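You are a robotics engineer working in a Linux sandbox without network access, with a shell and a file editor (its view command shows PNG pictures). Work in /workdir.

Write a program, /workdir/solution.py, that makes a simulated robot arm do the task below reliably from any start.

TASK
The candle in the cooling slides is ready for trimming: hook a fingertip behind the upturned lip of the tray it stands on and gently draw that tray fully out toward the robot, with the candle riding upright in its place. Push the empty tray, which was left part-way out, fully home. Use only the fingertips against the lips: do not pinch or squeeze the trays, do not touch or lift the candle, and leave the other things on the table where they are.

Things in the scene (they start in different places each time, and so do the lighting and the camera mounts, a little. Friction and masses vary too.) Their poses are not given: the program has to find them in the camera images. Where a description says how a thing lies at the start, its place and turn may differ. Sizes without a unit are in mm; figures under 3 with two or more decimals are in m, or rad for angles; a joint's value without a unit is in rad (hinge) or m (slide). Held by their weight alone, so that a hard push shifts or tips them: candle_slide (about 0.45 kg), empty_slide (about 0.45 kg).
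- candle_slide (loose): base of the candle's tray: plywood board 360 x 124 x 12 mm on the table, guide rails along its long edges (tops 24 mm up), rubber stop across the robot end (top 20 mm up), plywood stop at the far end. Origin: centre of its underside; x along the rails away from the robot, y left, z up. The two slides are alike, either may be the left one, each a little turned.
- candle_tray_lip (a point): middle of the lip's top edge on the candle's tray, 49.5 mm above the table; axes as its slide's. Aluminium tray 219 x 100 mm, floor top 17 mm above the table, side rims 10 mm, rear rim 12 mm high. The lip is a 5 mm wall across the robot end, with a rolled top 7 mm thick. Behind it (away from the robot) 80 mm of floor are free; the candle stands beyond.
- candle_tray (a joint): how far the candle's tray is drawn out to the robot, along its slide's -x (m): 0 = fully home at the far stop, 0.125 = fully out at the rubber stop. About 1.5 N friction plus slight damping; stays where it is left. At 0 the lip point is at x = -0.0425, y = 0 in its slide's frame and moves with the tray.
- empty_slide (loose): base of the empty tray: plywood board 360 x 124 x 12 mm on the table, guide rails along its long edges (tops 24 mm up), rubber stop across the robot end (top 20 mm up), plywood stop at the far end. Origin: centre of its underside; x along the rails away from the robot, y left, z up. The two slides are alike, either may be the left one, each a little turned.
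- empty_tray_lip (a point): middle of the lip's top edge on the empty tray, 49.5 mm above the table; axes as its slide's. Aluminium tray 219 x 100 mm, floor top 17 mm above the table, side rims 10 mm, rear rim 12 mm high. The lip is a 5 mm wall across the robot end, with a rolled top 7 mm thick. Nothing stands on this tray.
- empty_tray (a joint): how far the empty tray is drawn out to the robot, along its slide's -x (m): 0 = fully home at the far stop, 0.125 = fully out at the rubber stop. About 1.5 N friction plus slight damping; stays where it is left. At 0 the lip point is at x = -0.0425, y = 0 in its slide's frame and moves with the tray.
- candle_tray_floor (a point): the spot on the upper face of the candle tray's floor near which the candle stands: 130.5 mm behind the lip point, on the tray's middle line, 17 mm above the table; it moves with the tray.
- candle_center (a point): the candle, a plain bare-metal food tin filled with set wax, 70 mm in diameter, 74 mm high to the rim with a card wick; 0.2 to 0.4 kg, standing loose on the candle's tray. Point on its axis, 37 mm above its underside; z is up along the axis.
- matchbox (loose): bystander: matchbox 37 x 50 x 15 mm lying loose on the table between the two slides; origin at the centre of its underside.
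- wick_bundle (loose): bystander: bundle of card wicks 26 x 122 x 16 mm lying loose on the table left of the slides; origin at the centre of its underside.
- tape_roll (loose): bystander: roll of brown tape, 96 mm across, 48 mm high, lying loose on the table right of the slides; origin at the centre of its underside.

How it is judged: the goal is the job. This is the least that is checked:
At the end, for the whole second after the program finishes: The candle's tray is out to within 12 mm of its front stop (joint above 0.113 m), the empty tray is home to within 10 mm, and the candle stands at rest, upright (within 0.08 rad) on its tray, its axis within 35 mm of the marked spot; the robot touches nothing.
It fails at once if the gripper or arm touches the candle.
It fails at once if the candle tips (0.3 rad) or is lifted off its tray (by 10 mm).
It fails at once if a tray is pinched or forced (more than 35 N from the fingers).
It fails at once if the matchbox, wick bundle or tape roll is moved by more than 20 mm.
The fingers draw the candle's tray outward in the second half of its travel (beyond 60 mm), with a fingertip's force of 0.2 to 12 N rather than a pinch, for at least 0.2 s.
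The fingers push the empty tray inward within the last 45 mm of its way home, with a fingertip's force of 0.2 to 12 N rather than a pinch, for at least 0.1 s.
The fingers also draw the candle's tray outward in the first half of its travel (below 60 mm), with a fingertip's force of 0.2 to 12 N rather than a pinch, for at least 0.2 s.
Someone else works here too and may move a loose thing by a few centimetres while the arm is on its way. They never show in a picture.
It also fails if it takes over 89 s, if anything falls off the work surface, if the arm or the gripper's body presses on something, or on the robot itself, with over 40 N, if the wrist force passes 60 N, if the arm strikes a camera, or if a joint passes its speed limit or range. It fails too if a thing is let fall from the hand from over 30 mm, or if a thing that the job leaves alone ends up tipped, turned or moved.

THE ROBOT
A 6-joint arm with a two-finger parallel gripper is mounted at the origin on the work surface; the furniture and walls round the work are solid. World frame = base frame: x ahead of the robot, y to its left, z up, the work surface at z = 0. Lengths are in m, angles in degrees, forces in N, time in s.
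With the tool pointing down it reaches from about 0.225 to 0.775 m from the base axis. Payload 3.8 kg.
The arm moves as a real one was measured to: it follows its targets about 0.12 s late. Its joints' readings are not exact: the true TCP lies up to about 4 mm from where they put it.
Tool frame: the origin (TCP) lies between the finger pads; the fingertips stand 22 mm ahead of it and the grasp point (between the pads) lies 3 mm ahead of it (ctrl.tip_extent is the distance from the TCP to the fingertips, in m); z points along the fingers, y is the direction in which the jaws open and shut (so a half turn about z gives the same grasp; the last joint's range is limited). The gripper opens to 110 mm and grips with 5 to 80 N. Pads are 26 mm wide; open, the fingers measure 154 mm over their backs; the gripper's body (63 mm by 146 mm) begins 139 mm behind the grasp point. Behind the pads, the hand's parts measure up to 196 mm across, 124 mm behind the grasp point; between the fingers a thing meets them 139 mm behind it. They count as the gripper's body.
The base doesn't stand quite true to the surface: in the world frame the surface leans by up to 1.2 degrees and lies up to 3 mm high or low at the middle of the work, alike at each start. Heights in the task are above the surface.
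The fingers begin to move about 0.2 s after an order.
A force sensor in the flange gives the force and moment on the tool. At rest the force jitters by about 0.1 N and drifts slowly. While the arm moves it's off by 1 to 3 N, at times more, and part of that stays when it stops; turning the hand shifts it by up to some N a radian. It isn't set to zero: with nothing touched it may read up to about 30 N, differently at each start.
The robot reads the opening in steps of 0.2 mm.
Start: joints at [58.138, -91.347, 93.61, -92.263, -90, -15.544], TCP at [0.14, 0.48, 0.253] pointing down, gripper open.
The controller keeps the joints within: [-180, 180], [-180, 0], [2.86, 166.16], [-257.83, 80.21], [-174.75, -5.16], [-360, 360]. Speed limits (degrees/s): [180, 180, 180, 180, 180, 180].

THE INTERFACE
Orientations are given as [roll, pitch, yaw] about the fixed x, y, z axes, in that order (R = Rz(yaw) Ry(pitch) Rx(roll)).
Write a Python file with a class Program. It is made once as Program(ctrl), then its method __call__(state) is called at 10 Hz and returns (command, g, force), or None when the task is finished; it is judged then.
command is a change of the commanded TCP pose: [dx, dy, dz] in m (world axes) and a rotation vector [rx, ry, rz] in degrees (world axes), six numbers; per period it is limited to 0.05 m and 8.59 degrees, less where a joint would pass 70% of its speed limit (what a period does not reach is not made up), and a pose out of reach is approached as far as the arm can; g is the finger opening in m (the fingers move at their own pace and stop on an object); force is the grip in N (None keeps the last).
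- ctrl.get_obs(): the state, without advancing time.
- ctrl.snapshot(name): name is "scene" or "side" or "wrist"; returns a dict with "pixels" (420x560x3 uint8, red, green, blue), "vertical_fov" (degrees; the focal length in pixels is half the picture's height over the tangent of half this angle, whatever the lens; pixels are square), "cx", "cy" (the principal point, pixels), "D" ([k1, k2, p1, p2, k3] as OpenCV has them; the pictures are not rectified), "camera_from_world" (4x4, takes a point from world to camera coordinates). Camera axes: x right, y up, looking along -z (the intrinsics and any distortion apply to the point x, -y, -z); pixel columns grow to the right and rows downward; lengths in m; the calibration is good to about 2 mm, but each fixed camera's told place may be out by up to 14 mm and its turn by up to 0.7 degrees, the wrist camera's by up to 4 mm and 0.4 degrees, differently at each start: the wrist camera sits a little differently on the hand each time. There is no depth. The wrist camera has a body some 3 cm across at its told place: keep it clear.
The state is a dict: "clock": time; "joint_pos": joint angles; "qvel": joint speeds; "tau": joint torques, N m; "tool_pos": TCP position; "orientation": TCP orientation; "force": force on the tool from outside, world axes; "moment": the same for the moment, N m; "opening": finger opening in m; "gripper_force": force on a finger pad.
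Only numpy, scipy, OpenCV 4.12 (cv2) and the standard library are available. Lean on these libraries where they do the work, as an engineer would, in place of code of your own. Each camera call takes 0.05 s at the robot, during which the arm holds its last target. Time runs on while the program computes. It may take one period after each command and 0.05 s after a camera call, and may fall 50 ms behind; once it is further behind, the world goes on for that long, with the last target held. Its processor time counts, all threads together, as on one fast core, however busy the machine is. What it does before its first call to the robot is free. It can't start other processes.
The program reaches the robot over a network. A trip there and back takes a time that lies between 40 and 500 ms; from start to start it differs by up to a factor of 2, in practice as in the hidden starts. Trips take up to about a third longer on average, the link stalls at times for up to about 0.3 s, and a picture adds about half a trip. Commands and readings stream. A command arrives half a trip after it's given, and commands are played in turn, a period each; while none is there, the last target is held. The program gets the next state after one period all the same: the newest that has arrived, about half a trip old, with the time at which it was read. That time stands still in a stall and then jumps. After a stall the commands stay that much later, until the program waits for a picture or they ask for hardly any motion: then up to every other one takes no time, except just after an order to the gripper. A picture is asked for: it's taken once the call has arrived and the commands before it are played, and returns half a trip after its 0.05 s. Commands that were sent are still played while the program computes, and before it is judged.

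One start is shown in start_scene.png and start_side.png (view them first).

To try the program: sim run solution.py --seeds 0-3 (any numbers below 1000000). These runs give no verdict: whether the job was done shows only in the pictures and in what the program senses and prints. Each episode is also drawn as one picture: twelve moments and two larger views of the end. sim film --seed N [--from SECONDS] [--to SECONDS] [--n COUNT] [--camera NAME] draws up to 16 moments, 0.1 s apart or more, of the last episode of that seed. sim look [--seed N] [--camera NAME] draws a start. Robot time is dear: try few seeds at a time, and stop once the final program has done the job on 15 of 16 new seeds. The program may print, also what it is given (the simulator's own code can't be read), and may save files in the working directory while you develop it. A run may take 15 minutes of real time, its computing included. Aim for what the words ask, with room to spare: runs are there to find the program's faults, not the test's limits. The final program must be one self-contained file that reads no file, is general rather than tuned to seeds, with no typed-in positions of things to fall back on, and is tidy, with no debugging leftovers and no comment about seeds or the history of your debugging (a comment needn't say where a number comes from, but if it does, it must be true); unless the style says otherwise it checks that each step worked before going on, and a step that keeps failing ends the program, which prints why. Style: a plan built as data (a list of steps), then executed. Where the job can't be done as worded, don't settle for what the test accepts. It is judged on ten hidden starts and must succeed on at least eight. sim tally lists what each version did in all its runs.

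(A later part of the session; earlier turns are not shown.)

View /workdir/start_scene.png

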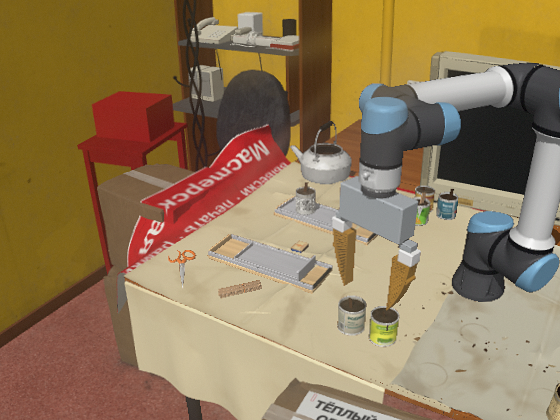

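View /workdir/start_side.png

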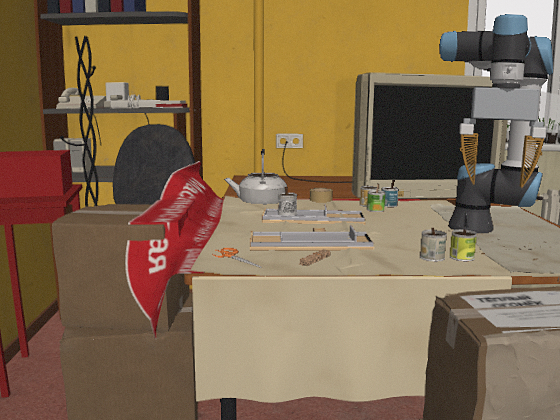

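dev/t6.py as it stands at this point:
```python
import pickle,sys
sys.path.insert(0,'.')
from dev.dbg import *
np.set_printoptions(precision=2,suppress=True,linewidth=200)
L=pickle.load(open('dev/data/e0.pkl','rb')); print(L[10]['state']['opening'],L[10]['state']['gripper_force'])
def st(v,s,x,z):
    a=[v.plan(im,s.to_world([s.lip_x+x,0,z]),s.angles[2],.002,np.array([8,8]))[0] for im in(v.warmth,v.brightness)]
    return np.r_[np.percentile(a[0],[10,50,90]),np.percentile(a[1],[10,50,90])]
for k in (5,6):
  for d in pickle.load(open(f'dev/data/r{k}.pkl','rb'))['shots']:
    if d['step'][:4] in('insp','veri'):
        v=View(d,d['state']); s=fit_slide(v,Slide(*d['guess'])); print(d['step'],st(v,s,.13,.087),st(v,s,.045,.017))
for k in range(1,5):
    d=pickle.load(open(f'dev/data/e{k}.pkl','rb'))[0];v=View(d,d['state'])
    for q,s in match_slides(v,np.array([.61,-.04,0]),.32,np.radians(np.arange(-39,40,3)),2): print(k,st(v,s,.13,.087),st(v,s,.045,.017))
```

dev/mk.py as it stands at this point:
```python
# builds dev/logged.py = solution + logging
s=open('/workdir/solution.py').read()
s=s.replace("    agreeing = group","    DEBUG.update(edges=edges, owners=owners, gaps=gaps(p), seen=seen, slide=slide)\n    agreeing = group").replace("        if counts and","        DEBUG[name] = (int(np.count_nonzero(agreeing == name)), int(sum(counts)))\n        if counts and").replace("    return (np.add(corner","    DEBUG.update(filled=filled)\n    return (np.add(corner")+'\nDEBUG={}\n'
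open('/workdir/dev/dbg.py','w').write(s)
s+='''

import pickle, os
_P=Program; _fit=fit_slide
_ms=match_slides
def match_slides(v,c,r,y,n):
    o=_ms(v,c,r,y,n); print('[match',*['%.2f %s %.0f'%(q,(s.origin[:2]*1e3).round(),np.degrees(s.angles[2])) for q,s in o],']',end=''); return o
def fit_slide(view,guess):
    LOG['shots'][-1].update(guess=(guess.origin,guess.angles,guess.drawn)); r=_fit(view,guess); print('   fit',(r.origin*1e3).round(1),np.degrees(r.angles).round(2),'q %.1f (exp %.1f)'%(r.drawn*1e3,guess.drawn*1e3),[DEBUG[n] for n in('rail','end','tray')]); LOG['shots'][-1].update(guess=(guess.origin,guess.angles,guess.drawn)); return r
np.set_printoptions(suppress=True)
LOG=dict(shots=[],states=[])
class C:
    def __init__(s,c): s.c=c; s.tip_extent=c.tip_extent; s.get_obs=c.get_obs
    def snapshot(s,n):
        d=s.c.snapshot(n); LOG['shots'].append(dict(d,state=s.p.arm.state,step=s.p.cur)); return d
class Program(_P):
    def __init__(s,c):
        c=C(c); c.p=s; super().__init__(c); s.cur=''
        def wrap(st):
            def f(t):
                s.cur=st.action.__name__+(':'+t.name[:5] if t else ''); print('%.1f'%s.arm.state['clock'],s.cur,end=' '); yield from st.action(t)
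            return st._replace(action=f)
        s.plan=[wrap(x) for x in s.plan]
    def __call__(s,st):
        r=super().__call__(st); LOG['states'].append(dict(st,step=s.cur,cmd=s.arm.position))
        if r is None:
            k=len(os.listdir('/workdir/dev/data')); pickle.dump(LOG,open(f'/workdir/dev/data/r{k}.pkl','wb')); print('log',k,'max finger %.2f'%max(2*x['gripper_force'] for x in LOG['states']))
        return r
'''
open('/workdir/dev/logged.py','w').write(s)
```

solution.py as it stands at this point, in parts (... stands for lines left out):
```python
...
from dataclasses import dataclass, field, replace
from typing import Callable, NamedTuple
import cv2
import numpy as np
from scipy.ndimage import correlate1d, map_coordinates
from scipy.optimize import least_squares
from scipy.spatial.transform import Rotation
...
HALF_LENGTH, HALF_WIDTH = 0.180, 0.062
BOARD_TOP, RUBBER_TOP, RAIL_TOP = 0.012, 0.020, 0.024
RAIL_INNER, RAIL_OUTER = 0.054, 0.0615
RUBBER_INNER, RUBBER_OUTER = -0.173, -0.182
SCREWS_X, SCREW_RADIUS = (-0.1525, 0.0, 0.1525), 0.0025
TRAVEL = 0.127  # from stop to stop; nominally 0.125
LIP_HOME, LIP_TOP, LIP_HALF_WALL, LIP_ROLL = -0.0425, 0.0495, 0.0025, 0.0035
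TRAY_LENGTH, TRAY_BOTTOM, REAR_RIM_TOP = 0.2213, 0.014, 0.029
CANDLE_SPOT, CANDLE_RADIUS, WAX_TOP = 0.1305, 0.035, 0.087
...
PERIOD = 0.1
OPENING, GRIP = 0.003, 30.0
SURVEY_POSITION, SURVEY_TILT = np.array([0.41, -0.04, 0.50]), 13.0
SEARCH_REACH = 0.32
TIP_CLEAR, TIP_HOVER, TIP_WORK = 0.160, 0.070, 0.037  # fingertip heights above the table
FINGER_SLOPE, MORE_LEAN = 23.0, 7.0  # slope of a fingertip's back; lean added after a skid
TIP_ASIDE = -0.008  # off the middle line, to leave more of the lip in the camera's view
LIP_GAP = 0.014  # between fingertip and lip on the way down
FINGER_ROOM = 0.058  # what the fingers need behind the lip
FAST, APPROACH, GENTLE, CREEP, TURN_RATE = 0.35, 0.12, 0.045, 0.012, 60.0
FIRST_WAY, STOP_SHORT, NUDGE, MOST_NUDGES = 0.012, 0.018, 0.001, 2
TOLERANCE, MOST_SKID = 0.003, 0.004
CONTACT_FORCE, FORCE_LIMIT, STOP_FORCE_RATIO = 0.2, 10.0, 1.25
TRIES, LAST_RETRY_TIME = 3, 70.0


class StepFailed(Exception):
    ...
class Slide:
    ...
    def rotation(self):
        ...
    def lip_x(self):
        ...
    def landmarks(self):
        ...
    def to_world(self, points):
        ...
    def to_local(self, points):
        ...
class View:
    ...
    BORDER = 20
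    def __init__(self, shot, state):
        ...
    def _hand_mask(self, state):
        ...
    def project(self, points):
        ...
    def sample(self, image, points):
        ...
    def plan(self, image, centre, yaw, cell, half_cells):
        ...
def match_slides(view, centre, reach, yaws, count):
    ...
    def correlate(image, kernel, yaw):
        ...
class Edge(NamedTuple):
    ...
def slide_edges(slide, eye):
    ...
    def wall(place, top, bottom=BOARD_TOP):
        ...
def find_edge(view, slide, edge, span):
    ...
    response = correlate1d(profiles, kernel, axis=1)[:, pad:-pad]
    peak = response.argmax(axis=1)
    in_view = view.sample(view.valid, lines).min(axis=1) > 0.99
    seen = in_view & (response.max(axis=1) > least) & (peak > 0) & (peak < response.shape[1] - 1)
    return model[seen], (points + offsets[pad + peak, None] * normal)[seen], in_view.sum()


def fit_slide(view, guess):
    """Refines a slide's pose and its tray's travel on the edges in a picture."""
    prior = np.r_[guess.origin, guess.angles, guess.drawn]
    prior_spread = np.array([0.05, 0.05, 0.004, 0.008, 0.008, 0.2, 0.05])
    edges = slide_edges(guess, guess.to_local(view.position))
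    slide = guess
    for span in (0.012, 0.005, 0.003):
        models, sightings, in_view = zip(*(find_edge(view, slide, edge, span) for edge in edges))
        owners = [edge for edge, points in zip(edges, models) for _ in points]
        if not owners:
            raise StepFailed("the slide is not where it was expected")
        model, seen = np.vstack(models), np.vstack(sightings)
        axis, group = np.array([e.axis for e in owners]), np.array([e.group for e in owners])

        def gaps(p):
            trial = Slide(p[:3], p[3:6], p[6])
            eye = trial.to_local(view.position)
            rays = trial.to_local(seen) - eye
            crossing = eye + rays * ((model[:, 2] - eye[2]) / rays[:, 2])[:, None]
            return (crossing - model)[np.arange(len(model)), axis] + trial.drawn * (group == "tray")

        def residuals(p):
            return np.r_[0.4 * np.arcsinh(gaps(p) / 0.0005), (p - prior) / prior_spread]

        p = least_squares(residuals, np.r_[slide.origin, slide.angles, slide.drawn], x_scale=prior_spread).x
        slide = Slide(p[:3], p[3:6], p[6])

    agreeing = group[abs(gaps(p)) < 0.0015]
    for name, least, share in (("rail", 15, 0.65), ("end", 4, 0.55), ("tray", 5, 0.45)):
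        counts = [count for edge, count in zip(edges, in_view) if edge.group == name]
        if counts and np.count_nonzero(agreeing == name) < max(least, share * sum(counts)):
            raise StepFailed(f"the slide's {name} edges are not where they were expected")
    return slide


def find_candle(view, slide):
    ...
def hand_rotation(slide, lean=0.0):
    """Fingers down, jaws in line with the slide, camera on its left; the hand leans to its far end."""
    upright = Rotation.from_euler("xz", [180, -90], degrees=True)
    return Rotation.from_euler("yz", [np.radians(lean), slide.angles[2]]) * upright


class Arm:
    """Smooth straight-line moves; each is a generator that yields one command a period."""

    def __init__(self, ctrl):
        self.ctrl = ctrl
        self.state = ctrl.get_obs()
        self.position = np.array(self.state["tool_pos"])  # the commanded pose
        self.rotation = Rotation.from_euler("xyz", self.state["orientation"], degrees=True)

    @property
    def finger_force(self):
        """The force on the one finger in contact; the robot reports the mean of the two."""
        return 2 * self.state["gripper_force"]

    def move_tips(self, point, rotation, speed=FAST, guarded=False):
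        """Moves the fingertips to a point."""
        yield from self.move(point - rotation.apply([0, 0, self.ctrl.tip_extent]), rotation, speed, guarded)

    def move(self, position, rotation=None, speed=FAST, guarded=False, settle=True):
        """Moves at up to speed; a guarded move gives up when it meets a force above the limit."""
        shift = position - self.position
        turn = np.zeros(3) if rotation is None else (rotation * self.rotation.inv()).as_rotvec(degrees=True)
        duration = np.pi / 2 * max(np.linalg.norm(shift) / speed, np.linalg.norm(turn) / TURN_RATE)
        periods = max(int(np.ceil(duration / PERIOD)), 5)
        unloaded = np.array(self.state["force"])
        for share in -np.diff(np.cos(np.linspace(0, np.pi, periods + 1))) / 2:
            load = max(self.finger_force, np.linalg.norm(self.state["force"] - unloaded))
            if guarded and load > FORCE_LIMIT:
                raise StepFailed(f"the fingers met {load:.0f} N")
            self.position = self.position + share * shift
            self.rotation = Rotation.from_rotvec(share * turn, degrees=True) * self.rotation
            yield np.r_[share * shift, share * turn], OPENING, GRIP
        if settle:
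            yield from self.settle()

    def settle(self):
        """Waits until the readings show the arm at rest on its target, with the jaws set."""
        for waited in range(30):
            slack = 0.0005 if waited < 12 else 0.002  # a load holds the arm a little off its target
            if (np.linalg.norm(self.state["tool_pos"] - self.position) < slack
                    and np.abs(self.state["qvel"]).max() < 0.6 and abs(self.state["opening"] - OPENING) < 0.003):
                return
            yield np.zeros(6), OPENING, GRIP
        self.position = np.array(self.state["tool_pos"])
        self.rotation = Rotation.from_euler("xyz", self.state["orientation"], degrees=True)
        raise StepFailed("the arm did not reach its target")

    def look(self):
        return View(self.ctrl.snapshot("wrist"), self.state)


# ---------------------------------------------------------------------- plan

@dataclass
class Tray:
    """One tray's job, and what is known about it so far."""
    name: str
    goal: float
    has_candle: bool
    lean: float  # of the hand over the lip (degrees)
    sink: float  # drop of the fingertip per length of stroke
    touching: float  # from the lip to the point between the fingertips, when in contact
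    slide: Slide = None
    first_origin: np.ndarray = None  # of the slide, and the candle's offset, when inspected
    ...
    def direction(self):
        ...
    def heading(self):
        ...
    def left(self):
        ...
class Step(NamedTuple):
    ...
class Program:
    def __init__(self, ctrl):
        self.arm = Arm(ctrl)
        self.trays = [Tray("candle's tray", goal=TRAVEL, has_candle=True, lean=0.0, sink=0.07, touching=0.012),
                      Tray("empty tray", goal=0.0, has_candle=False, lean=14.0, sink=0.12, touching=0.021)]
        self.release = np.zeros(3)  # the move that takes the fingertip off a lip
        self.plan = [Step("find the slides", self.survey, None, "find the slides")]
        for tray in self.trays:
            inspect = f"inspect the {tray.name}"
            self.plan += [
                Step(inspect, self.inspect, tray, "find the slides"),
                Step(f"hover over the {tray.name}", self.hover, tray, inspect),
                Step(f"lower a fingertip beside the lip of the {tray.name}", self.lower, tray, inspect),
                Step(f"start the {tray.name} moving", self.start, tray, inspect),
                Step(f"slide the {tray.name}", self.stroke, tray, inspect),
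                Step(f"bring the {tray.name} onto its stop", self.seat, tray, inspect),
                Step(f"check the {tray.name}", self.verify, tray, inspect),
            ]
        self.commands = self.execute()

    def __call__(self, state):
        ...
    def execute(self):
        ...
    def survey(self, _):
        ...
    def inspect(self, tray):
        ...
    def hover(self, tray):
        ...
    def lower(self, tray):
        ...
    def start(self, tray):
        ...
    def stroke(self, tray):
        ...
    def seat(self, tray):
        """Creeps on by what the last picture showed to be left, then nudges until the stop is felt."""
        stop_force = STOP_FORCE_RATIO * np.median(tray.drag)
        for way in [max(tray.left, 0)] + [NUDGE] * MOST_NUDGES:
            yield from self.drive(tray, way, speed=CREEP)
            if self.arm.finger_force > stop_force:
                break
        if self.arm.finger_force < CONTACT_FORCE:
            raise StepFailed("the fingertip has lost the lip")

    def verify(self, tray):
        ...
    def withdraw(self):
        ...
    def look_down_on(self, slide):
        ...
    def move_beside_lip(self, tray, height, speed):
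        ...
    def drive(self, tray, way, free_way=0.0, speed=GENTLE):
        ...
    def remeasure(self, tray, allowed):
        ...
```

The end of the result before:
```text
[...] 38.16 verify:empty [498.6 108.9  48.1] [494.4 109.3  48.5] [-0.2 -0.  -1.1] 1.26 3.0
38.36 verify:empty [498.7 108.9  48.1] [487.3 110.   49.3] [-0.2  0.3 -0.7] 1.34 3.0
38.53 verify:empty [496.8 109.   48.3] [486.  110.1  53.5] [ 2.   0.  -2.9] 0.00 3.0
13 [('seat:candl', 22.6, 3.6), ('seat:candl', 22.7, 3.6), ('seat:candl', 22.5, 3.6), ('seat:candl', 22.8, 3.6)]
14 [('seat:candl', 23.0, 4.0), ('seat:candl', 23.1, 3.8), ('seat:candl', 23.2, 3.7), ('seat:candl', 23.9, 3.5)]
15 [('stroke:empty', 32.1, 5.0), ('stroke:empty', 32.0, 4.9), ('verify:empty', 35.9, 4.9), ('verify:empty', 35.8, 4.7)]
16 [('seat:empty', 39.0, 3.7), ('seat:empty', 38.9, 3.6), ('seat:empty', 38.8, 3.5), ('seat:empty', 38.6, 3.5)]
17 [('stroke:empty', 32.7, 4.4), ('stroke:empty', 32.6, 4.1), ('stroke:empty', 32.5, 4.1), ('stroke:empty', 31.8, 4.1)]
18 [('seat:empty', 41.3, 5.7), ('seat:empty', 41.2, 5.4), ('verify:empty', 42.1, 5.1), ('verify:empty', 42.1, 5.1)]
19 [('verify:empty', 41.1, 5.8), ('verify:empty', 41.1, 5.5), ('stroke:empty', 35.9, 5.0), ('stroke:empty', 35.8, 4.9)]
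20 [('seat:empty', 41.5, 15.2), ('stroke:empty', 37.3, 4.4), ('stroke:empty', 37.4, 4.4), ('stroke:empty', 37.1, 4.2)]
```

```bash
cd /workdir; python3 - <<'E'
s=open('solution.py').read()
def rep(a,b):
    global s
    assert s.count(a)==1,(s.count(a),a); s=s.replace(a,b)
rep("NUDGE, MOST_NUDGES = 0.012, 0.018, 0.001, 2","NUDGE = 0.012, 0.018, 0.001")
rep("MOST_NUDGES","tray.nudges")
rep("when in contact\n","when in contact\n    nudges: int  # allowed beyond where the camera puts the stop\n")
a=s.index("        self.trays = ["); b=s.index("        self.release = np")
s=s[:a]+'''        self.trays = [
            Tray("candle's tray", goal=TRAVEL, has_candle=True, lean=0.0, sink=0.07, touching=0.012, nudges=3),
            Tray("empty tray", goal=0.0, has_candle=False, lean=14.0, sink=0.12, touching=0.020, nudges=1),
        ]
'''+s[b:]
rep('''        unloaded = np.array(self.state["force"])
''','''        unloaded, load = np.array(self.state["force"]), 0.0
''')
rep('''            load = max(self.finger_force, np.linalg.norm(self.state["force"] - unloaded))
            if guarded and load > FORCE_LIMIT:''','''            last_load, load = load, max(self.finger_force, np.linalg.norm(self.state["force"] - unloaded))
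            if guarded and min(last_load, load) > FORCE_LIMIT:''')
rep("when it meets a force above the limit","at two readings in a row above the force limit")
rep("3, 70.0","3, 66.0")
open('solution.py','w').write(s)
E
python3 dev/mk.py; cp dev/logged.py dev/inject.py; cat >> dev/inject.py <<'E'
_Q=Program
class Program(_Q):
    n=set()
    def survey(s,t):
        yield from super().survey(t)
        t=s.trays[0]; t.slide=replace(t.slide,origin=t.slide.origin+[.035,-.03,0],angles=t.slide.angles+[0,0,.12])
    def hover(s,t):
        if t.name not in s.n:
            s.n.add(t.name); t.slide=replace(t.slide,origin=t.slide.origin+([-.03,0,0] if t.has_candle else [.01,.03,0]))
        yield from super().hover(t)
    def seat(s,t):
        if t.has_candle and 'seat' not in s.n:
            s.n.add('seat'); t.slide=replace(t.slide,drawn=t.slide.drawn+.009)
        yield from super().seat(t)
E
sim run dev/inject.py --seeds 11; cat solution.py
```

```text
seed 11: ran (73.22 s, 0.86 s of it while the program computed)
  peaks (forces smoothed over 0.04 s; joint_speed as a share of its limit): {'wrist_N': 3.81, 'joint_speed': 0.33}
  printed:
    0.0 survey [match 0.84 [ 653. -247.] 6 0.71 [602.  43.] -9 ]3.4 inspect:candl [match 0.74 [611.  44.] -7 ][match 0.73 [611.  44.] -7 ]   fit [608.5  44.9  -4.7] [ 0.28 -0.33 -7.98] q 2.7 (exp 6.0) [(112, 112), (61, 61), (31, 31)]
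    9.0 hover:candl Could not hover over the candle's tray: the slide's end edges are not where they were expected.
    12.7 inspect:candl [match 0.75 [609.  44.] -8 ][match 0.74 [609.  44.] -8 ]   fit [608.5  44.8  -4.7] [ 0.32 -0.29 -8.02] q 2.7 (exp 6.0) [(112, 112), (61, 61), (31, 31)]
    15.4 hover:candl    fit [607.3  44.5  -3.6] [ 0.55 -0.51 -7.93] q 2.8 (exp 2.7) [(70, 77), (55, 58), (16, 16)]
    18.1 lower:candl    fit [606.9  44.5  -3.1] [ 0.6  -0.58 -7.92] q 2.6 (exp 2.8) [(61, 61), (52, 55), (14, 14)]
    20.3 start:candl    fit [607.   44.5  -3.2] [ 0.7  -0.6  -7.92] q 15.2 (exp 14.6) [(55, 55), (46, 46), (11, 11)]
    22.2 stroke:candl    fit [608.1  44.2  -1.9] [ 0.71 -0.54 -7.99] q 109.2 (exp 109.0) [(30, 30), (27, 27), (11, 11)]
    26.6 seat:candl 31.7 verify:candl    fit [608.1  44.9  -4.8] [ 0.77 -0.73 -8.  ] q 121.8 (exp 130.0) [(112, 112), (30, 30), (31, 31)]
    Could not check the candle's tray: it is 5 mm short of its stop.
    35.2 inspect:candl [match 0.76 [608.  45.] -8 ]   fit [608.2  44.9  -4.6] [ 0.3  -0.52 -8.01] q 121.9 (exp 126.0) [(110, 110), (30, 30), (31, 31)]
    36.2 hover:candl    fit [608.4  44.1  -2.3] [ 0.37 -0.44 -8.04] q 121.9 (exp 121.9) [(51, 57), (9, 12), (0, 0)]
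    39.0 lower:candl    fit [608.2  44.   -1.6] [ 0.31 -0.48 -8.07] q 121.9 (exp 121.9) [(32, 32), (9, 12), (0, 0)]
    41.1 start:candl    fit [608.3  44.   -1.6] [ 0.29 -0.47 -8.03] q 121.9 (exp 121.9) [(29, 29), (9, 12), (0, 0)]
    42.6 stroke:candl 42.6 seat:candl 44.3 verify:candl    fit [608.1  44.9  -4.6] [ 0.48 -0.6  -8.08] q 126.5 (exp 127.0) [(110, 110), (30, 30), (31, 31)]
    The candle's tray is 0.5 mm from its stop; it slid at 1.5 N and its slide shifted 0.1 mm.
    46.8 inspect:empty [match 0.83 [ 665. -245.] 8 ]   fit [ 661.8 -246.    -8.5] [ 0.27 -0.52  7.43] q 53.1 (exp 60.0) [(106, 106), (61, 61), (62, 62)]
    49.2 hover:empty Could not hover over the empty tray: the slide's rail edges are not where they were expected.
    53.1 inspect:empty [match 0.79 [ 664. -247.] 7 ][match 0.85 [ 663. -244.] 7 ]   fit [ 661.6 -245.9   -8.5] [ 0.24 -0.53  7.4 ] q 53.0 (exp 60.0) [(106, 106), (61, 61), (62, 62)]
    56.1 hover:empty    fit [ 660.7 -246.5   -8.1] [ 0.32 -0.54  7.54] q 53.1 (exp 53.0) [(36, 36), (31, 31), (17, 17)]
    58.9 lower:empty    fit [ 660.5 -246.6   -7.3] [ 0.4  -0.57  7.58] q 53.1 (exp 53.1) [(34, 34), (28, 28), (13, 13)]
    61.1 start:empty    fit [ 660.1 -246.4   -7.4] [ 0.5  -0.62  7.59] q 37.2 (exp 41.1) [(38, 38), (33, 33), (11, 11)]
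    63.0 stroke:empty    fit [ 659.9 -246.4   -7.6] [ 0.69 -0.69  7.58] q 17.7 (exp 18.0) [(43, 44), (37, 37), (11, 11)]
    64.8 seat:empty 68.6 verify:empty    fit [ 663.2 -245.6   -8.6] [ 0.75 -0.71  7.47] q 0.8 (exp -1.0) [(114, 114), (61, 61), (31, 31)]
    The empty tray is 0.8 mm from its stop; it slid at 3.0 N and its slide shifted 1.6 mm.
    Done: the candle's tray is out and the empty tray is home.
    log 21 max finger 3.43
seed 11 drawn, picture: /workdir/pics/film_24_11.png
1 run
"""Draws the candle's tray out of its cooling slide and pushes the empty tray home.

The jaws stay all but shut and in line with the slide, so that the back of a single fingertip
meets the lip: from behind to draw, from in front to push. A slide grips the table little harder
than its tray drags, so the sloping fingertip leans over the lip and sinks as it goes, which
presses the slide down. A stroke stops short, the wrist camera measures what is left, and the
fingertip then creeps on until it feels the stop.
"""
from dataclasses import dataclass, field, replace
from typing import Callable, NamedTuple

import cv2
import numpy as np
from scipy.ndimage import correlate1d, map_coordinates
from scipy.optimize import least_squares
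from scipy.spatial.transform import Rotation

# Slide and tray as they show in the wrist camera, in the slide's frame (m).
HALF_LENGTH, HALF_WIDTH = 0.180, 0.062
BOARD_TOP, RUBBER_TOP, RAIL_TOP = 0.012, 0.020, 0.024
RAIL_INNER, RAIL_OUTER = 0.054, 0.0615
RUBBER_INNER, RUBBER_OUTER = -0.173, -0.182
SCREWS_X, SCREW_RADIUS = (-0.1525, 0.0, 0.1525), 0.0025
TRAVEL = 0.127  # from stop to stop; nominally 0.125
LIP_HOME, LIP_TOP, LIP_HALF_WALL, LIP_ROLL = -0.0425, 0.0495, 0.0025, 0.0035
TRAY_LENGTH, TRAY_BOTTOM, REAR_RIM_TOP = 0.2213, 0.014, 0.029
CANDLE_SPOT, CANDLE_RADIUS, WAX_TOP = 0.1305, 0.035, 0.087

# The hand's work (m, m/s, degrees/s, N).
PERIOD = 0.1
OPENING, GRIP = 0.003, 30.0
SURVEY_POSITION, SURVEY_TILT = np.array([0.41, -0.04, 0.50]), 13.0
SEARCH_REACH = 0.32
TIP_CLEAR, TIP_HOVER, TIP_WORK = 0.160, 0.070, 0.037  # fingertip heights above the table
FINGER_SLOPE, MORE_LEAN = 23.0, 7.0  # slope of a fingertip's back; lean added after a skid
TIP_ASIDE = -0.008  # off the middle line, to leave more of the lip in the camera's view
LIP_GAP = 0.014  # between fingertip and lip on the way down
FINGER_ROOM = 0.058  # what the fingers need behind the lip
FAST, APPROACH, GENTLE, CREEP, TURN_RATE = 0.35, 0.12, 0.045, 0.012, 60.0
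FIRST_WAY, STOP_SHORT, NUDGE = 0.012, 0.018, 0.001
TOLERANCE, MOST_SKID = 0.003, 0.004
CONTACT_FORCE, FORCE_LIMIT, STOP_FORCE_RATIO = 0.2, 10.0, 1.25
TRIES, LAST_RETRY_TIME = 3, 66.0


class StepFailed(Exception):
    """A step's check did not pass; the message says why."""


# ---------------------------------------------------------------- perception

@dataclass(frozen=True)
class Slide:
    """Pose of a slide in the world, and how far its tray is drawn out."""
    origin: np.ndarray
    angles: np.ndarray  # roll, pitch, yaw (rad)
    drawn: float

    @property
    def rotation(self):
        return Rotation.from_euler("xyz", self.angles)

    @property
    def lip_x(self):
        return LIP_HOME - self.drawn

    @property
    def landmarks(self):
        """The lip and the two ends of the base, in the world."""
        return self.to_world([[self.lip_x, 0, LIP_TOP], [-HALF_LENGTH, 0, 0], [HALF_LENGTH, 0, 0]])

    def to_world(self, points):
        return self.rotation.apply(points) + self.origin

    def to_local(self, points):
        return self.rotation.apply(points - self.origin, inverse=True)


class View:
    """An undistorted wrist picture, as maps of colour warmth and of brightness.

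    Warmth (the log ratio of yellow to blue) tells bare metal from cloth and plywood
    and is hardly changed by shadows.
    """
    BORDER = 20

    def __init__(self, shot, state):
        rows, cols = shot["pixels"].shape[:2]
        focal = rows / 2 / np.tan(np.radians(shot["vertical_fov"]) / 2)
        lens = np.array([[focal, 0, shot["cx"]], [0, focal, shot["cy"]], [0, 0, 1]])
        ideal = lens + self.BORDER * np.array([[0, 0, 1], [0, 0, 1], [0, 0, 0]])
        size = (cols + 2 * self.BORDER, rows + 2 * self.BORDER)
        maps = cv2.initUndistortRectifyMap(lens, np.asarray(shot["D"]), None, ideal, size, cv2.CV_32FC1)
        camera_from_world = np.asarray(shot["camera_from_world"])
        self.projection = ideal @ np.diag([1, -1, -1]) @ camera_from_world[:3]
        self.position = np.linalg.inv(camera_from_world)[:3, 3]

        rgb = cv2.remap(shot["pixels"].astype(np.float32), *maps, cv2.INTER_LINEAR) + 4
        self.valid = cv2.remap(np.ones((rows, cols), np.float32), *maps, cv2.INTER_LINEAR) // 1
        self.valid[self._hand_mask(state)] = 0
        warmth = np.log((rgb[..., 0] + rgb[..., 1]) / (2 * rgb[..., 2]))
        brightness = rgb.mean(axis=2)
        # Both are taken relative to the tablecloth, which fills most of the picture.
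        self.warmth = warmth - np.median(warmth[self.valid > 0])
        self.brightness = brightness / np.median(brightness[self.valid > 0])

    def _hand_mask(self, state):
        """Pixels that the fingers or the gripper's body may cover."""
        tool = Rotation.from_euler("xyz", state["orientation"], degrees=True)
        half = state["opening"] / 2
        # Each part is a list of sections: (z, half width in x, from y, to y) in the tool frame.
        finger = [(0.022, 0.012, 0.0, 0.002), (-0.040, 0.013, 0.0, 0.024), (-0.120, 0.016, 0.0, 0.046)]
        parts = [[(z, x, side * (half + a), side * (half + b)) for z, x, a, b in finger] for side in (-1, 1)]
        parts.append([(-0.136, 0.032, -0.09, 0.09)])
        mask = np.zeros(self.valid.shape, np.uint8)
        for part in parts:
            corners = [(sign * x, y, z) for z, x, *ys in part for y in ys for sign in (-1, 1)]
            pixels = self.project(tool.apply(corners) + state["tool_pos"])
            cv2.fillConvexPoly(mask, cv2.convexHull(pixels.astype(np.int32)), 1)
        return cv2.dilate(mask, np.ones((21, 21), np.uint8)) > 0

    def project(self, points):
        pixels = points @ self.projection[:, :3].T + self.projection[:, 3]
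        return pixels[..., :2] / pixels[..., 2:]

    def sample(self, image, points):
        """Values of an image at world points."""
        pixels = self.project(points)
        return map_coordinates(image, [pixels[..., 1], pixels[..., 0]], order=1)

    def plan(self, image, centre, yaw, cell, half_cells):
        """A level plane through centre, seen from above; columns run along yaw.

        Returns the picture and the matrix that takes (column, row, 1) to the world.
        """
        axes = Rotation.from_euler("z", yaw).as_matrix()[:, :2] * cell
        to_world = np.column_stack([axes, centre - axes @ half_cells])
        homography = self.projection @ np.vstack([to_world, [0, 0, 1]])
        size = tuple(int(2 * n + 1) for n in half_cells)
        return cv2.warpPerspective(image, homography, size, flags=cv2.INTER_LINEAR | cv2.WARP_INVERSE_MAP), to_world


def match_slides(view, centre, reach, yaws, count):
    """Coarse search for slides within reach of centre: (match quality, slide), best first."""
    cell = 0.003
    half_kernel = np.array([66, 26])
    x, y = np.meshgrid(*(np.arange(-n, n + 1) * cell for n in half_kernel))
    board = (abs(x) < HALF_LENGTH) & (abs(y) < HALF_WIDTH)
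    rails = board & (abs(y) > RAIL_INNER)
    bed = board & ~rails & (x > RUBBER_INNER)
    rubber = board & ~rails & ~bed
    tray = bed & (x > LIP_HOME) & (x < LIP_HOME + TRAY_LENGTH)
    metal = np.clip((-0.06 - view.warmth) / 0.10, 0, 1) * view.valid
    wood = np.clip((view.warmth - 0.06) / 0.10, 0, 1) * view.valid
    black = np.clip((0.35 - view.brightness) / 0.12, 0, 1) * view.valid
    base_layers = [(metal, 2.0 * rails), (wood, 0.6 * bed), (black, 3.0 * rubber),
                   (view.valid - metal - wood, 1.0 * ~board)]
    # A match counts for a pose, a mismatch against it, and a hidden pixel not at all.
    base_layers = [(2 * image - view.valid, kernel) for image, kernel in base_layers]
    perfect = sum(kernel.sum() for _, kernel in base_layers)

    def correlate(image, kernel, yaw):
        plan, to_world = view.plan(image, centre + [0, 0, RAIL_TOP], yaw, cell, half_cells)
        return cv2.matchTemplate(plan, kernel.astype(np.float32), cv2.TM_CCORR), to_world

    # The tray may be anywhere along its travel, so it is matched apart from the base.
    slack = round(TRAVEL / cell)
    half_cells = round(reach / cell) + half_kernel + [slack, 0]
    found = []
    for yaw in yaws:
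        trays, to_world = correlate(2 * (metal - wood), 0.6 * tray, yaw)
        score = cv2.dilate(trays, np.ones((1, slack + 1), np.uint8), anchor=(slack, 0))
        score += sum(correlate(image, kernel, yaw)[0] for image, kernel in base_layers)
        score[:, :slack] = score[:, -slack:] = -perfect
        for _ in range(count):
            _, best, _, (col, row) = cv2.minMaxLoc(score)
            origin = to_world @ np.r_[half_kernel + [col, row], 1] - [0, 0, RAIL_TOP]
            drawn = np.argmax(trays[row, max(col - slack, 0):col + 1][::-1]) * cell
            found.append((best / perfect, Slide(origin, np.array([0, 0, yaw]), drawn)))
            score[max(row - 40, 0):row + 40] = -perfect

    slides = []
    for quality, slide in sorted(found, key=lambda item: -item[0]):
        if all(abs(other.to_local(slide.origin)[1]) > 1.8 * HALF_WIDTH for _, other in slides):
            slides.append((quality, slide))
    return slides[:count]


class Edge(NamedTuple):
    """A straight boundary of the slide or its tray, to be found in a picture."""
    group: str      # what it fixes: the base across ("rail") or along ("end"), or the "tray"
    axis: int       # the slide axis that crosses the edge
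    outward: int    # direction along that axis in which the metal or rubber ends
    section: list   # corners (place on the axis, height); the outermost in view forms the edge
    along: np.ndarray  # places along the edge at which it is looked for
    cue: str        # "warm": warmer outside; "bright": brighter outside; "spot": a dark dot


def slide_edges(slide, eye):
    """The edges that can be seen from eye (slide frame)."""
    across = np.arange(-0.045, 0.046, 0.003)
    length = np.arange(-0.170, 0.171, 0.008)
    bare = length[(length < slide.lip_x - 0.02) | (length > slide.lip_x + TRAY_LENGTH + 0.02)]
    rail_y = (RAIL_INNER + RAIL_OUTER) / 2
    rail_lines = np.add.outer([-rail_y, rail_y], [-0.001, 0.0, 0.001]).ravel()

    def wall(place, top, bottom=BOARD_TOP):
        return [(place, top), (place, bottom)]

    edges = [Edge("end", 0, -1, wall(-HALF_LENGTH, RAIL_TOP), rail_lines, "warm"),
             Edge("end", 0, 1, wall(HALF_LENGTH, RAIL_TOP), rail_lines, "warm")]
    edges += [Edge("end", 0, 1, [(x, RAIL_TOP)], rail_lines, "spot") for x in SCREWS_X]
    for side in (-1, 1):
        edges.append(Edge("rail", 1, side, wall(side * RAIL_OUTER, RAIL_TOP), length, "warm"))
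        edges.append(Edge("rail", 1, -side, wall(side * RAIL_INNER, RAIL_TOP), bare, "warm"))
    front = LIP_HOME - LIP_HALF_WALL
    hidden_to = eye[0] + (slide.lip_x - LIP_ROLL - eye[0]) * (eye[2] - BOARD_TOP) / (eye[2] - LIP_TOP)
    if min(hidden_to, slide.lip_x) > RUBBER_INNER + 0.010:  # board shows between lip and rubber stop
        edges.append(Edge("end", 0, -1, wall(RUBBER_OUTER, RUBBER_TOP), across, "bright"))
        lip = [(LIP_HOME - LIP_ROLL, LIP_TOP - LIP_ROLL), (front, TRAY_BOTTOM)]
        edges.append(Edge("tray", 0, -1, lip, across, "warm"))
    rear = front + TRAY_LENGTH
    # The rear rim needs board behind it, and a view steep enough to pass over a candle.
    if slide.drawn > 0.015 and rear - slide.drawn - eye[0] < 0.55 * eye[2]:
        edges.append(Edge("tray", 0, 1, wall(rear, REAR_RIM_TOP, TRAY_BOTTOM), across, "warm"))
    return edges


def find_edge(view, slide, edge, span):
    """Looks for an edge within span of where slide puts it.

    Returns the model points at which it was seen (tray at home), where they were seen (world),
< truncated lines 264-323 >
...scale=prior_spread).x
        slide = Slide(p[:3], p[3:6], p[6])

    agreeing = group[abs(gaps(p)) < 0.0015]
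    for name, least, share in (("rail", 15, 0.65), ("end", 4, 0.55), ("tray", 5, 0.45)):
        counts = [count for edge, count in zip(edges, in_view) if edge.group == name]
        if counts and np.count_nonzero(agreeing == name) < max(least, share * sum(counts)):
            raise StepFailed(f"the slide's {name} edges are not where they were expected")
    return slide


def find_candle(view, slide):
    """The candle's offset (x, y) from its spot on the tray, or None if no candle stands there."""
    cell, half_cells = 0.002, np.array([45, 28])
    wax = (view.warmth > -0.17) * np.clip((0.65 - view.brightness) / 0.15, 0, 1) * view.valid
    spot = slide.to_world([slide.lip_x + CANDLE_SPOT, 0, WAX_TOP])
    plan, _ = view.plan(wax.astype(np.float32), spot, slide.angles[2], cell, half_cells)
    radius = round((CANDLE_RADIUS - 0.003) / cell)
    disc = cv2.getStructuringElement(cv2.MORPH_ELLIPSE, (2 * radius + 1,) * 2).astype(np.float32)
    _, filled, _, corner = cv2.minMaxLoc(cv2.matchTemplate(plan, disc / disc.sum(), cv2.TM_CCORR))
    return (np.add(corner, radius) - half_cells) * cell if filled > 0.55 else None


# -------------------------------------------------------------------- motion

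def hand_rotation(slide, lean=0.0):
    """Fingers down, jaws in line with the slide, camera on its left; the hand leans to its far end."""
    upright = Rotation.from_euler("xz", [180, -90], degrees=True)
    return Rotation.from_euler("yz", [np.radians(lean), slide.angles[2]]) * upright


class Arm:
    """Smooth straight-line moves; each is a generator that yields one command a period."""

    def __init__(self, ctrl):
        self.ctrl = ctrl
        self.state = ctrl.get_obs()
        self.position = np.array(self.state["tool_pos"])  # the commanded pose
        self.rotation = Rotation.from_euler("xyz", self.state["orientation"], degrees=True)

    @property
    def finger_force(self):
        """The force on the one finger in contact; the robot reports the mean of the two."""
        return 2 * self.state["gripper_force"]

    def move_tips(self, point, rotation, speed=FAST, guarded=False):
        """Moves the fingertips to a point."""
        yield from self.move(point - rotation.apply([0, 0, self.ctrl.tip_extent]), rotation, speed, guarded)

    def move(self, position, rotation=None, speed=FAST, guarded=False, settle=True):
        """Moves at up to speed; a guarded move gives up at two readings in a row above the force limit."""
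        shift = position - self.position
        turn = np.zeros(3) if rotation is None else (rotation * self.rotation.inv()).as_rotvec(degrees=True)
        duration = np.pi / 2 * max(np.linalg.norm(shift) / speed, np.linalg.norm(turn) / TURN_RATE)
        periods = max(int(np.ceil(duration / PERIOD)), 5)
        unloaded, load = np.array(self.state["force"]), 0.0
        for share in -np.diff(np.cos(np.linspace(0, np.pi, periods + 1))) / 2:
            last_load, load = load, max(self.finger_force, np.linalg.norm(self.state["force"] - unloaded))
            if guarded and min(last_load, load) > FORCE_LIMIT:
                raise StepFailed(f"the fingers met {load:.0f} N")
            self.position = self.position + share * shift
            self.rotation = Rotation.from_rotvec(share * turn, degrees=True) * self.rotation
            yield np.r_[share * shift, share * turn], OPENING, GRIP
        if settle:
            yield from self.settle()

    def settle(self):
        """Waits until the readings show the arm at rest on its target, with the jaws set."""
        for waited in range(30):
            slack = 0.0005 if waited < 12 else 0.002  # a load holds the arm a little off its target
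            if (np.linalg.norm(self.state["tool_pos"] - self.position) < slack
                    and np.abs(self.state["qvel"]).max() < 0.6 and abs(self.state["opening"] - OPENING) < 0.003):
                return
            yield np.zeros(6), OPENING, GRIP
        self.position = np.array(self.state["tool_pos"])
        self.rotation = Rotation.from_euler("xyz", self.state["orientation"], degrees=True)
        raise StepFailed("the arm did not reach its target")

    def look(self):
        return View(self.ctrl.snapshot("wrist"), self.state)


# ---------------------------------------------------------------------- plan

@dataclass
class Tray:
    """One tray's job, and what is known about it so far."""
    name: str
    goal: float
    has_candle: bool
    lean: float  # of the hand over the lip (degrees)
    sink: float  # drop of the fingertip per length of stroke
    touching: float  # from the lip to the point between the fingertips, when in contact
    nudges: int  # allowed beyond where the camera puts the stop
    slide: Slide = None
    first_origin: np.ndarray = None  # of the slide, and the candle's offset, when inspected
    candle: np.ndarray = None
    drag: list = field(default_factory=list)  # finger forces felt while it slid
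    done: bool = False

    @property
    def direction(self):
        """The way the tray has to go along its slide's x."""
        return -1.0 if self.goal > 0 else 1.0

    @property
    def heading(self):
        """The fingertip's move in the world for each metre that it drives the tray."""
        gain = 1 + self.sink * np.tan(np.radians(FINGER_SLOPE + self.lean))
        return self.slide.rotation.apply([self.direction, 0, -self.sink]) / gain

    @property
    def left(self):
        """How far the tray still has to go."""
        return (self.slide.drawn - self.goal) * self.direction


class Step(NamedTuple):
    name: str
    action: Callable
    tray: Tray
    retry_from: str


class Program:
    def __init__(self, ctrl):
        self.arm = Arm(ctrl)
        self.trays = [
            Tray("candle's tray", goal=TRAVEL, has_candle=True, lean=0.0, sink=0.07, touching=0.012, nudges=3),
            Tray("empty tray", goal=0.0, has_candle=False, lean=14.0, sink=0.12, touching=0.020, nudges=1),
        ]
        self.release = np.zeros(3)  # the move that takes the fingertip off a lip
        self.plan = [Step("find the slides", self.survey, None, "find the slides")]
        for tray in self.trays:
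            inspect = f"inspect the {tray.name}"
            self.plan += [
                Step(inspect, self.inspect, tray, "find the slides"),
                Step(f"hover over the {tray.name}", self.hover, tray, inspect),
                Step(f"lower a fingertip beside the lip of the {tray.name}", self.lower, tray, inspect),
                Step(f"start the {tray.name} moving", self.start, tray, inspect),
                Step(f"slide the {tray.name}", self.stroke, tray, inspect),
                Step(f"bring the {tray.name} onto its stop", self.seat, tray, inspect),
                Step(f"check the {tray.name}", self.verify, tray, inspect),
            ]
        self.commands = self.execute()

    def __call__(self, state):
        self.arm.state = state
        return next(self.commands, None)

    def execute(self):
        """Runs the plan. After a failed step the hand backs off and resumes at an earlier one."""
        names = [step.name for step in self.plan]
        failures = dict.fromkeys(names, 0)
        index = 0
        while index < len(self.plan):
            step = self.plan[index]
            index += 1
            if step.tray and step.tray.done:
                continue
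            try:
                yield from step.action(step.tray)
            except StepFailed as reason:
                failures[step.name] += 1
                print(f"Could not {step.name}: {reason}.")
                yield from self.withdraw()
                if failures[step.name] >= TRIES or self.arm.state["clock"] > LAST_RETRY_TIME:
                    print("Giving up: " + ("it keeps failing." if failures[step.name] >= TRIES else "no time is left."))
                    return
                index = names.index(step.retry_from)
        print("Done: the candle's tray is out and the empty tray is home.")

    def survey(self, _):
        """Finds both slides from high up, and which of them carries the candle."""
        rotation = Rotation.from_euler("xyz", [180, SURVEY_TILT, 180], degrees=True)
        yield from self.arm.move(SURVEY_POSITION, rotation)
        view = self.arm.look()
        ahead = SURVEY_POSITION * [1, 1, 0] + [0.2, 0, 0]
        matches = match_slides(view, ahead, SEARCH_REACH, np.radians(np.arange(-39, 40, 3)), 2)
        slides = [slide for quality, slide in matches if quality > 0.25]
        carries = [find_candle(view, slide) is not None for slide in slides]
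        if sorted(carries) != [False, True]:
            raise StepFailed(f"saw {len(slides)} slides and {sum(carries)} candles")
        for tray in self.trays:
            tray.slide = slides[carries.index(tray.has_candle)]

    def inspect(self, tray):
        """Measures the slide from just above; it may have been moved since it was last seen."""
        for _ in range(3):
            last = tray.slide
            view = yield from self.look_down_on(last)
            yaws = last.angles[2] + np.radians(np.arange(-15, 16, 2.5))
            [(_, coarse)] = match_slides(view, last.origin * [1, 1, 0], 0.075, yaws, 1)
            tray.slide = coarse
            if np.linalg.norm(coarse.origin - last.origin) < 0.025:
                break
        tray.slide = fit_slide(view, coarse)
        tray.first_origin, tray.candle = tray.slide.origin, find_candle(view, tray.slide)
        if (tray.candle is not None) != tray.has_candle:
            raise StepFailed("this is not the right slide")
        if tray.has_candle and CANDLE_SPOT + tray.candle[0] - CANDLE_RADIUS < FINGER_ROOM:
            raise StepFailed("the candle leaves no room for a finger")
        tray.done = tray.left < TOLERANCE

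    def hover(self, tray):
        """Stops a little higher than the lip and makes sure that it is still there."""
        yield from self.move_beside_lip(tray, TIP_HOVER, APPROACH)
        self.remeasure(tray, 0.006)

    def lower(self, tray):
        """Brings the fingertips down beside the lip, clear of it."""
        yield from self.move_beside_lip(tray, TIP_WORK, GENTLE)
        self.remeasure(tray, 0.006)

    def start(self, tray):
        """Meets the lip, drives the tray a little way, and checks that the slide stays where it is."""
        base = tray.slide.origin
        self.release = -LIP_GAP * tray.heading
        tray.drag.clear()
        yield from self.drive(tray, np.clip(tray.left - STOP_SHORT, 0, FIRST_WAY), LIP_GAP)
        for _ in range(4):
            if not tray.drag:
                yield from self.drive(tray, 0.0, 2 * NUDGE)
        if not tray.drag:
            raise StepFailed("the fingertip did not meet the lip")
        self.remeasure(tray, FIRST_WAY)
        skid = -tray.direction * tray.slide.to_local(base)[0]
        if skid > MOST_SKID:
            tray.lean += MORE_LEAN
            raise StepFailed(f"the slide skidded {skid * 1000:.0f} mm")

    def stroke(self, tray):
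        """Drives the tray to just short of its stop."""
        if tray.left > STOP_SHORT:
            yield from self.drive(tray, tray.left - STOP_SHORT)
            self.remeasure(tray, 0.008)

    def seat(self, tray):
        """Creeps on by what the last picture showed to be left, then nudges until the stop is felt."""
        stop_force = STOP_FORCE_RATIO * np.median(tray.drag)
        for way in [max(tray.left, 0)] + [NUDGE] * tray.nudges:
            yield from self.drive(tray, way, speed=CREEP)
            if self.arm.finger_force > stop_force:
                break
        if self.arm.finger_force < CONTACT_FORCE:
            raise StepFailed("the fingertip has lost the lip")

    def verify(self, tray):
        """Lets go, and checks from above that the tray is on its stop and the candle in its place."""
        yield from self.withdraw()
        view = yield from self.look_down_on(tray.slide)
        tray.slide = fit_slide(view, tray.slide)
        if tray.left > TOLERANCE:
            raise StepFailed(f"it is {tray.left * 1000:.0f} mm short of its stop")
        if tray.has_candle:
            candle = find_candle(view, tray.slide)
            if candle is None or np.linalg.norm(candle - tray.candle) > 0.012:
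                raise StepFailed("the candle is not where it stood on the tray")
        tray.done = True
        shift = np.linalg.norm((tray.slide.origin - tray.first_origin)[:2])
        print(f"The {tray.name} is {abs(tray.left) * 1000:.1f} mm from its stop; it slid at "
              f"{np.median(tray.drag):.1f} N and its slide shifted {shift * 1000:.1f} mm.")

    def withdraw(self):
        """Takes the fingertip off the lip, then lifts the hand clear of everything."""
        if self.release.any():
            release, self.release = self.release, np.zeros(3)
            yield from self.arm.move(self.arm.position + release, speed=GENTLE, settle=False)
        clear = np.r_[self.arm.position[:2], TIP_CLEAR + self.arm.ctrl.tip_extent]
        if self.arm.position[2] < clear[2]:
            yield from self.arm.move(clear, speed=2 * APPROACH, settle=False)

    def look_down_on(self, slide):
        """Takes a picture from where the fingers hide none of the slide."""
        yield from self.arm.move_tips(slide.to_world([-0.05, -0.06, TIP_CLEAR]), hand_rotation(slide))
        return self.arm.look()

    def move_beside_lip(self, tray, height, speed):
        """Puts the fingertips clear of the lip, on the side from which the tray is driven."""
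        x = tray.slide.lip_x - tray.direction * (tray.touching + LIP_GAP)
        point = tray.slide.to_world([x, TIP_ASIDE, height])
        rotation = hand_rotation(tray.slide, tray.direction * tray.lean)
        yield from self.arm.move_tips(point, rotation, speed, guarded=True)

    def drive(self, tray, way, free_way=0.0, speed=GENTLE):
        """Drives the tray on by way, after the fingertip has crossed free_way to the lip."""
        target = self.arm.position + (free_way + way) * tray.heading
        for command in self.arm.move(target, speed=speed, guarded=True):
            yield command
            if self.arm.finger_force > CONTACT_FORCE:
                tray.drag.append(self.arm.finger_force)
        tray.slide = replace(tray.slide, drawn=tray.slide.drawn - tray.direction * way)

    def remeasure(self, tray, allowed):
        """Updates the slide from a new picture; fails if it or the lip is not where it should be."""
        expected = tray.slide
        tray.slide = fit_slide(self.arm.look(), expected)
        error = np.linalg.norm((tray.slide.landmarks - expected.landmarks)[:, :2], axis=1).max()
        if error > allowed:
            raise StepFailed(f"the lip or the slide is {error * 1000:.0f} mm from where it should be")
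```

```bash
cd /workdir; cat > dev/t9.py <<'E'
import pickle,sys
sys.path.insert(0,'.')
from dev.dbg import *
np.set_printoptions(precision=1,suppress=True,linewidth=200)
for k in (9,10,12,15,17,18,19,20,21):
  for d in pickle.load(open(f'dev/data/r{k}.pkl','rb'))['shots']:
    if 'guess' not in d or d['step'][:4]!='insp': continue
    v=View(d,d['state']); g=Slide(*d['guess']); f=fit_slide(v,g); ok=''
    for dq in range(-12,13,3):
        try: ok+='o' if abs(fit_slide(v,replace(g,drawn=g.drawn+dq/1e3)).drawn-f.drawn)<.001 else 'X'
        except StepFailed: ok+='.'
    find_candle(v,f); print(k,d['step'],'%.0f'%(f.drawn*1e3),(g.landmarks-f.landmarks)[0,:2]*1e3,ok,'%.2f'%DEBUG['filled'])
E
python3 dev/t9.py
```

```text
9 inspect:candl 4 [-0.2 -1.5] ooooooooo 0.94
9 inspect:empty 80 [-5.1  2.6] ooooooo.. 0.02
10 inspect:candl 6 [-1.9 -2. ] ooooooooo 0.94
10 inspect:empty 87 [-0.2 -2.4] ooooooooo 0.07
10 inspect:empty 0 [ 0.5 -0.8] .oooooooo 0.37
12 inspect:candl 5 [-2.3 -1.5] ooooooooo 0.93
12 inspect:empty 91 [-3.4 -3.4] ooooooooo 0.02
12 inspect:empty 79 [-3.9  2.4] ooooooooo 0.02
12 inspect:empty 71 [-3.9 -0.7] oooooooo. 0.02
15 inspect:candl 7 [-1.8  0.7] oooooooo. 0.93
15 inspect:empty 84 [-5.1 -1.7] ooooooo.. 0.02
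17 inspect:candl 3 [-1.3 -0.5] ooooooooo 0.94
17 inspect:empty 69 [-4.   0.3] ooooooo.. 0.02
18 inspect:candl 5 [-1.6  1.4] ooooooooo 0.92
18 inspect:empty 84 [-5.  -3.7] oooooooo. 0.03
19 inspect:candl 6 [-1.9 -1.3] ooooooooo 0.94
19 inspect:empty 91 [-7. -5.] oooooo... 0.03
20 inspect:candl 1 [-1.  -0.6] ooooooooo 0.94
20 inspect:empty 83 [-1.7  1.6] ooooooooo 0.05
21 inspect:candl 3 [-1.1 -1.2] ooooooooo 0.92
21 inspect:candl 3 [-2.8 -0.5] oooooooo. 0.92
21 inspect:candl 122 [-3.7  0.7] oooooooo. 0.92
21 inspect:empty 53 [-3.2 -1.4] ooooooooo 0.06
21 inspect:empty 53 [-4.8  0.9] oooooooo. 0.04
```

```bash
cd /workdir; python3 - <<'E'
s=open('solution.py').read()
def rep(a,b):
    global s
    assert s.count(a)==1,(s.count(a),a); s=s.replace(a,b)
rep("def fit_slide(view, guess):","def fit_slide(view, guess, reach=0.012):")
rep("on the edges in a picture.","on the edges within reach of where guess puts them.")
rep("(0.012, 0.005, 0.003)","(reach, 0.005, 0.003)")
rep("fit_slide(view, coarse)","fit_slide(view, coarse, reach=0.016)")
rep("np.array([45, 28])","np.array([38, 28])")
rep("    first_origin: np.ndarray = None  # of the slide, and the candle's offset, when inspected\n    candle: np.ndarray = None\n","    first_origin: np.ndarray = None  # of the slide, when it was inspected\n    candle: np.ndarray = None  # offset from its spot, when it was inspected\n")
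open('solution.py','w').write(s)
E
sed -i 's/def fit_slide(view,guess):/def fit_slide(view,guess,**k):/; s/_fit(view,guess)/_fit(view,guess,**k)/' dev/mk.py; python3 dev/mk.py; sed -i 's/dq\/1e3))/dq\/1e3),reach=.016)/' dev/t9.py; cat >> dev/t9.py <<'E'
for k in (5,6,9,10,11,12,15,17,18,19,20,21):
    d=pickle.load(open(f'dev/data/r{k}.pkl','rb'))['shots'][0]; v=View(d,d['state']); o=[]
    for q,s in match_slides(v,np.array([.61,-.04,0]),.32,np.radians(np.arange(-39,40,3)),3): find_candle(v,s); o.append('%.2f/%.2f'%(q,DEBUG['filled']))
    print(k,o)
E
python3 dev/t9.py
```

```text
9 inspect:candl 4 [-0.2 -1.5] ooooooooo 0.94
9 inspect:empty 80 [-5.1  2.6] ooooooooo 0.02
10 inspect:candl 6 [-1.9 -2. ] ooooooooo 0.94
10 inspect:empty 87 [-0.2 -2.4] ooooooooo 0.07
10 inspect:empty 0 [ 0.5 -0.8] ooooooooo 0.25
12 inspect:candl 5 [-2.3 -1.5] ooooooooo 0.93
12 inspect:empty 91 [-3.4 -3.4] ooooooooo 0.02
12 inspect:empty 79 [-3.9  2.4] ooooooooo 0.02
12 inspect:empty 71 [-3.9 -0.7] ooooooooo 0.02
15 inspect:candl 7 [-1.8  0.7] ooooooooo 0.93
15 inspect:empty 84 [-5.1 -1.7] oooooooo. 0.02
17 inspect:candl 3 [-1.3 -0.5] ooooooooo 0.94
17 inspect:empty 69 [-4.   0.3] ooooooooo 0.02
18 inspect:candl 5 [-1.6  1.4] ooooooooo 0.92
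18 inspect:empty 84 [-5.  -3.7] ooooooooo 0.03
19 inspect:candl 6 [-1.9 -1.3] ooooooooo 0.94
19 inspect:empty 91 [-7. -5.] ooooooo.. 0.03
20 inspect:candl 1 [-1.  -0.6] ooooooooo 0.94
20 inspect:empty 83 [-1.7  1.6] ooooooooo 0.04
21 inspect:candl 3 [-1.1 -1.2] ooooooooo 0.92
21 inspect:candl 3 [-2.8 -0.5] ooooooooo 0.92
21 inspect:candl 122 [-3.7  0.7] ooooooooo 0.92
21 inspect:empty 53 [-3.2 -1.4] ooooooooo 0.02
21 inspect:empty 53 [-4.8  0.9] ooooooooo 0.02
5 ['0.88/0.00', '0.75/0.88', '0.07/0.00']
6 ['0.68/0.00', '0.52/0.87', '0.13/1.00']
9 ['0.76/0.00', '0.64/0.88', '0.08/1.00']
10 ['0.68/0.03', '0.48/0.89', '0.06/0.00']
11 ['0.87/0.01', '0.66/0.89', '0.09/1.00']
12 ['0.79/0.00', '0.72/0.89', '0.07/0.00']
15 ['0.86/0.00', '0.69/0.90', '0.09/1.00']
17 ['0.81/0.00', '0.61/0.90', '0.10/1.00']
18 ['0.82/0.01', '0.68/0.89', '0.08/1.00']
19 ['0.65/0.05', '0.56/0.88', '0.08/1.00']
20 ['0.84/0.03', '0.62/0.91', '0.06/0.00']
21 ['0.84/0.00', '0.71/0.88', '0.08/1.00']
```

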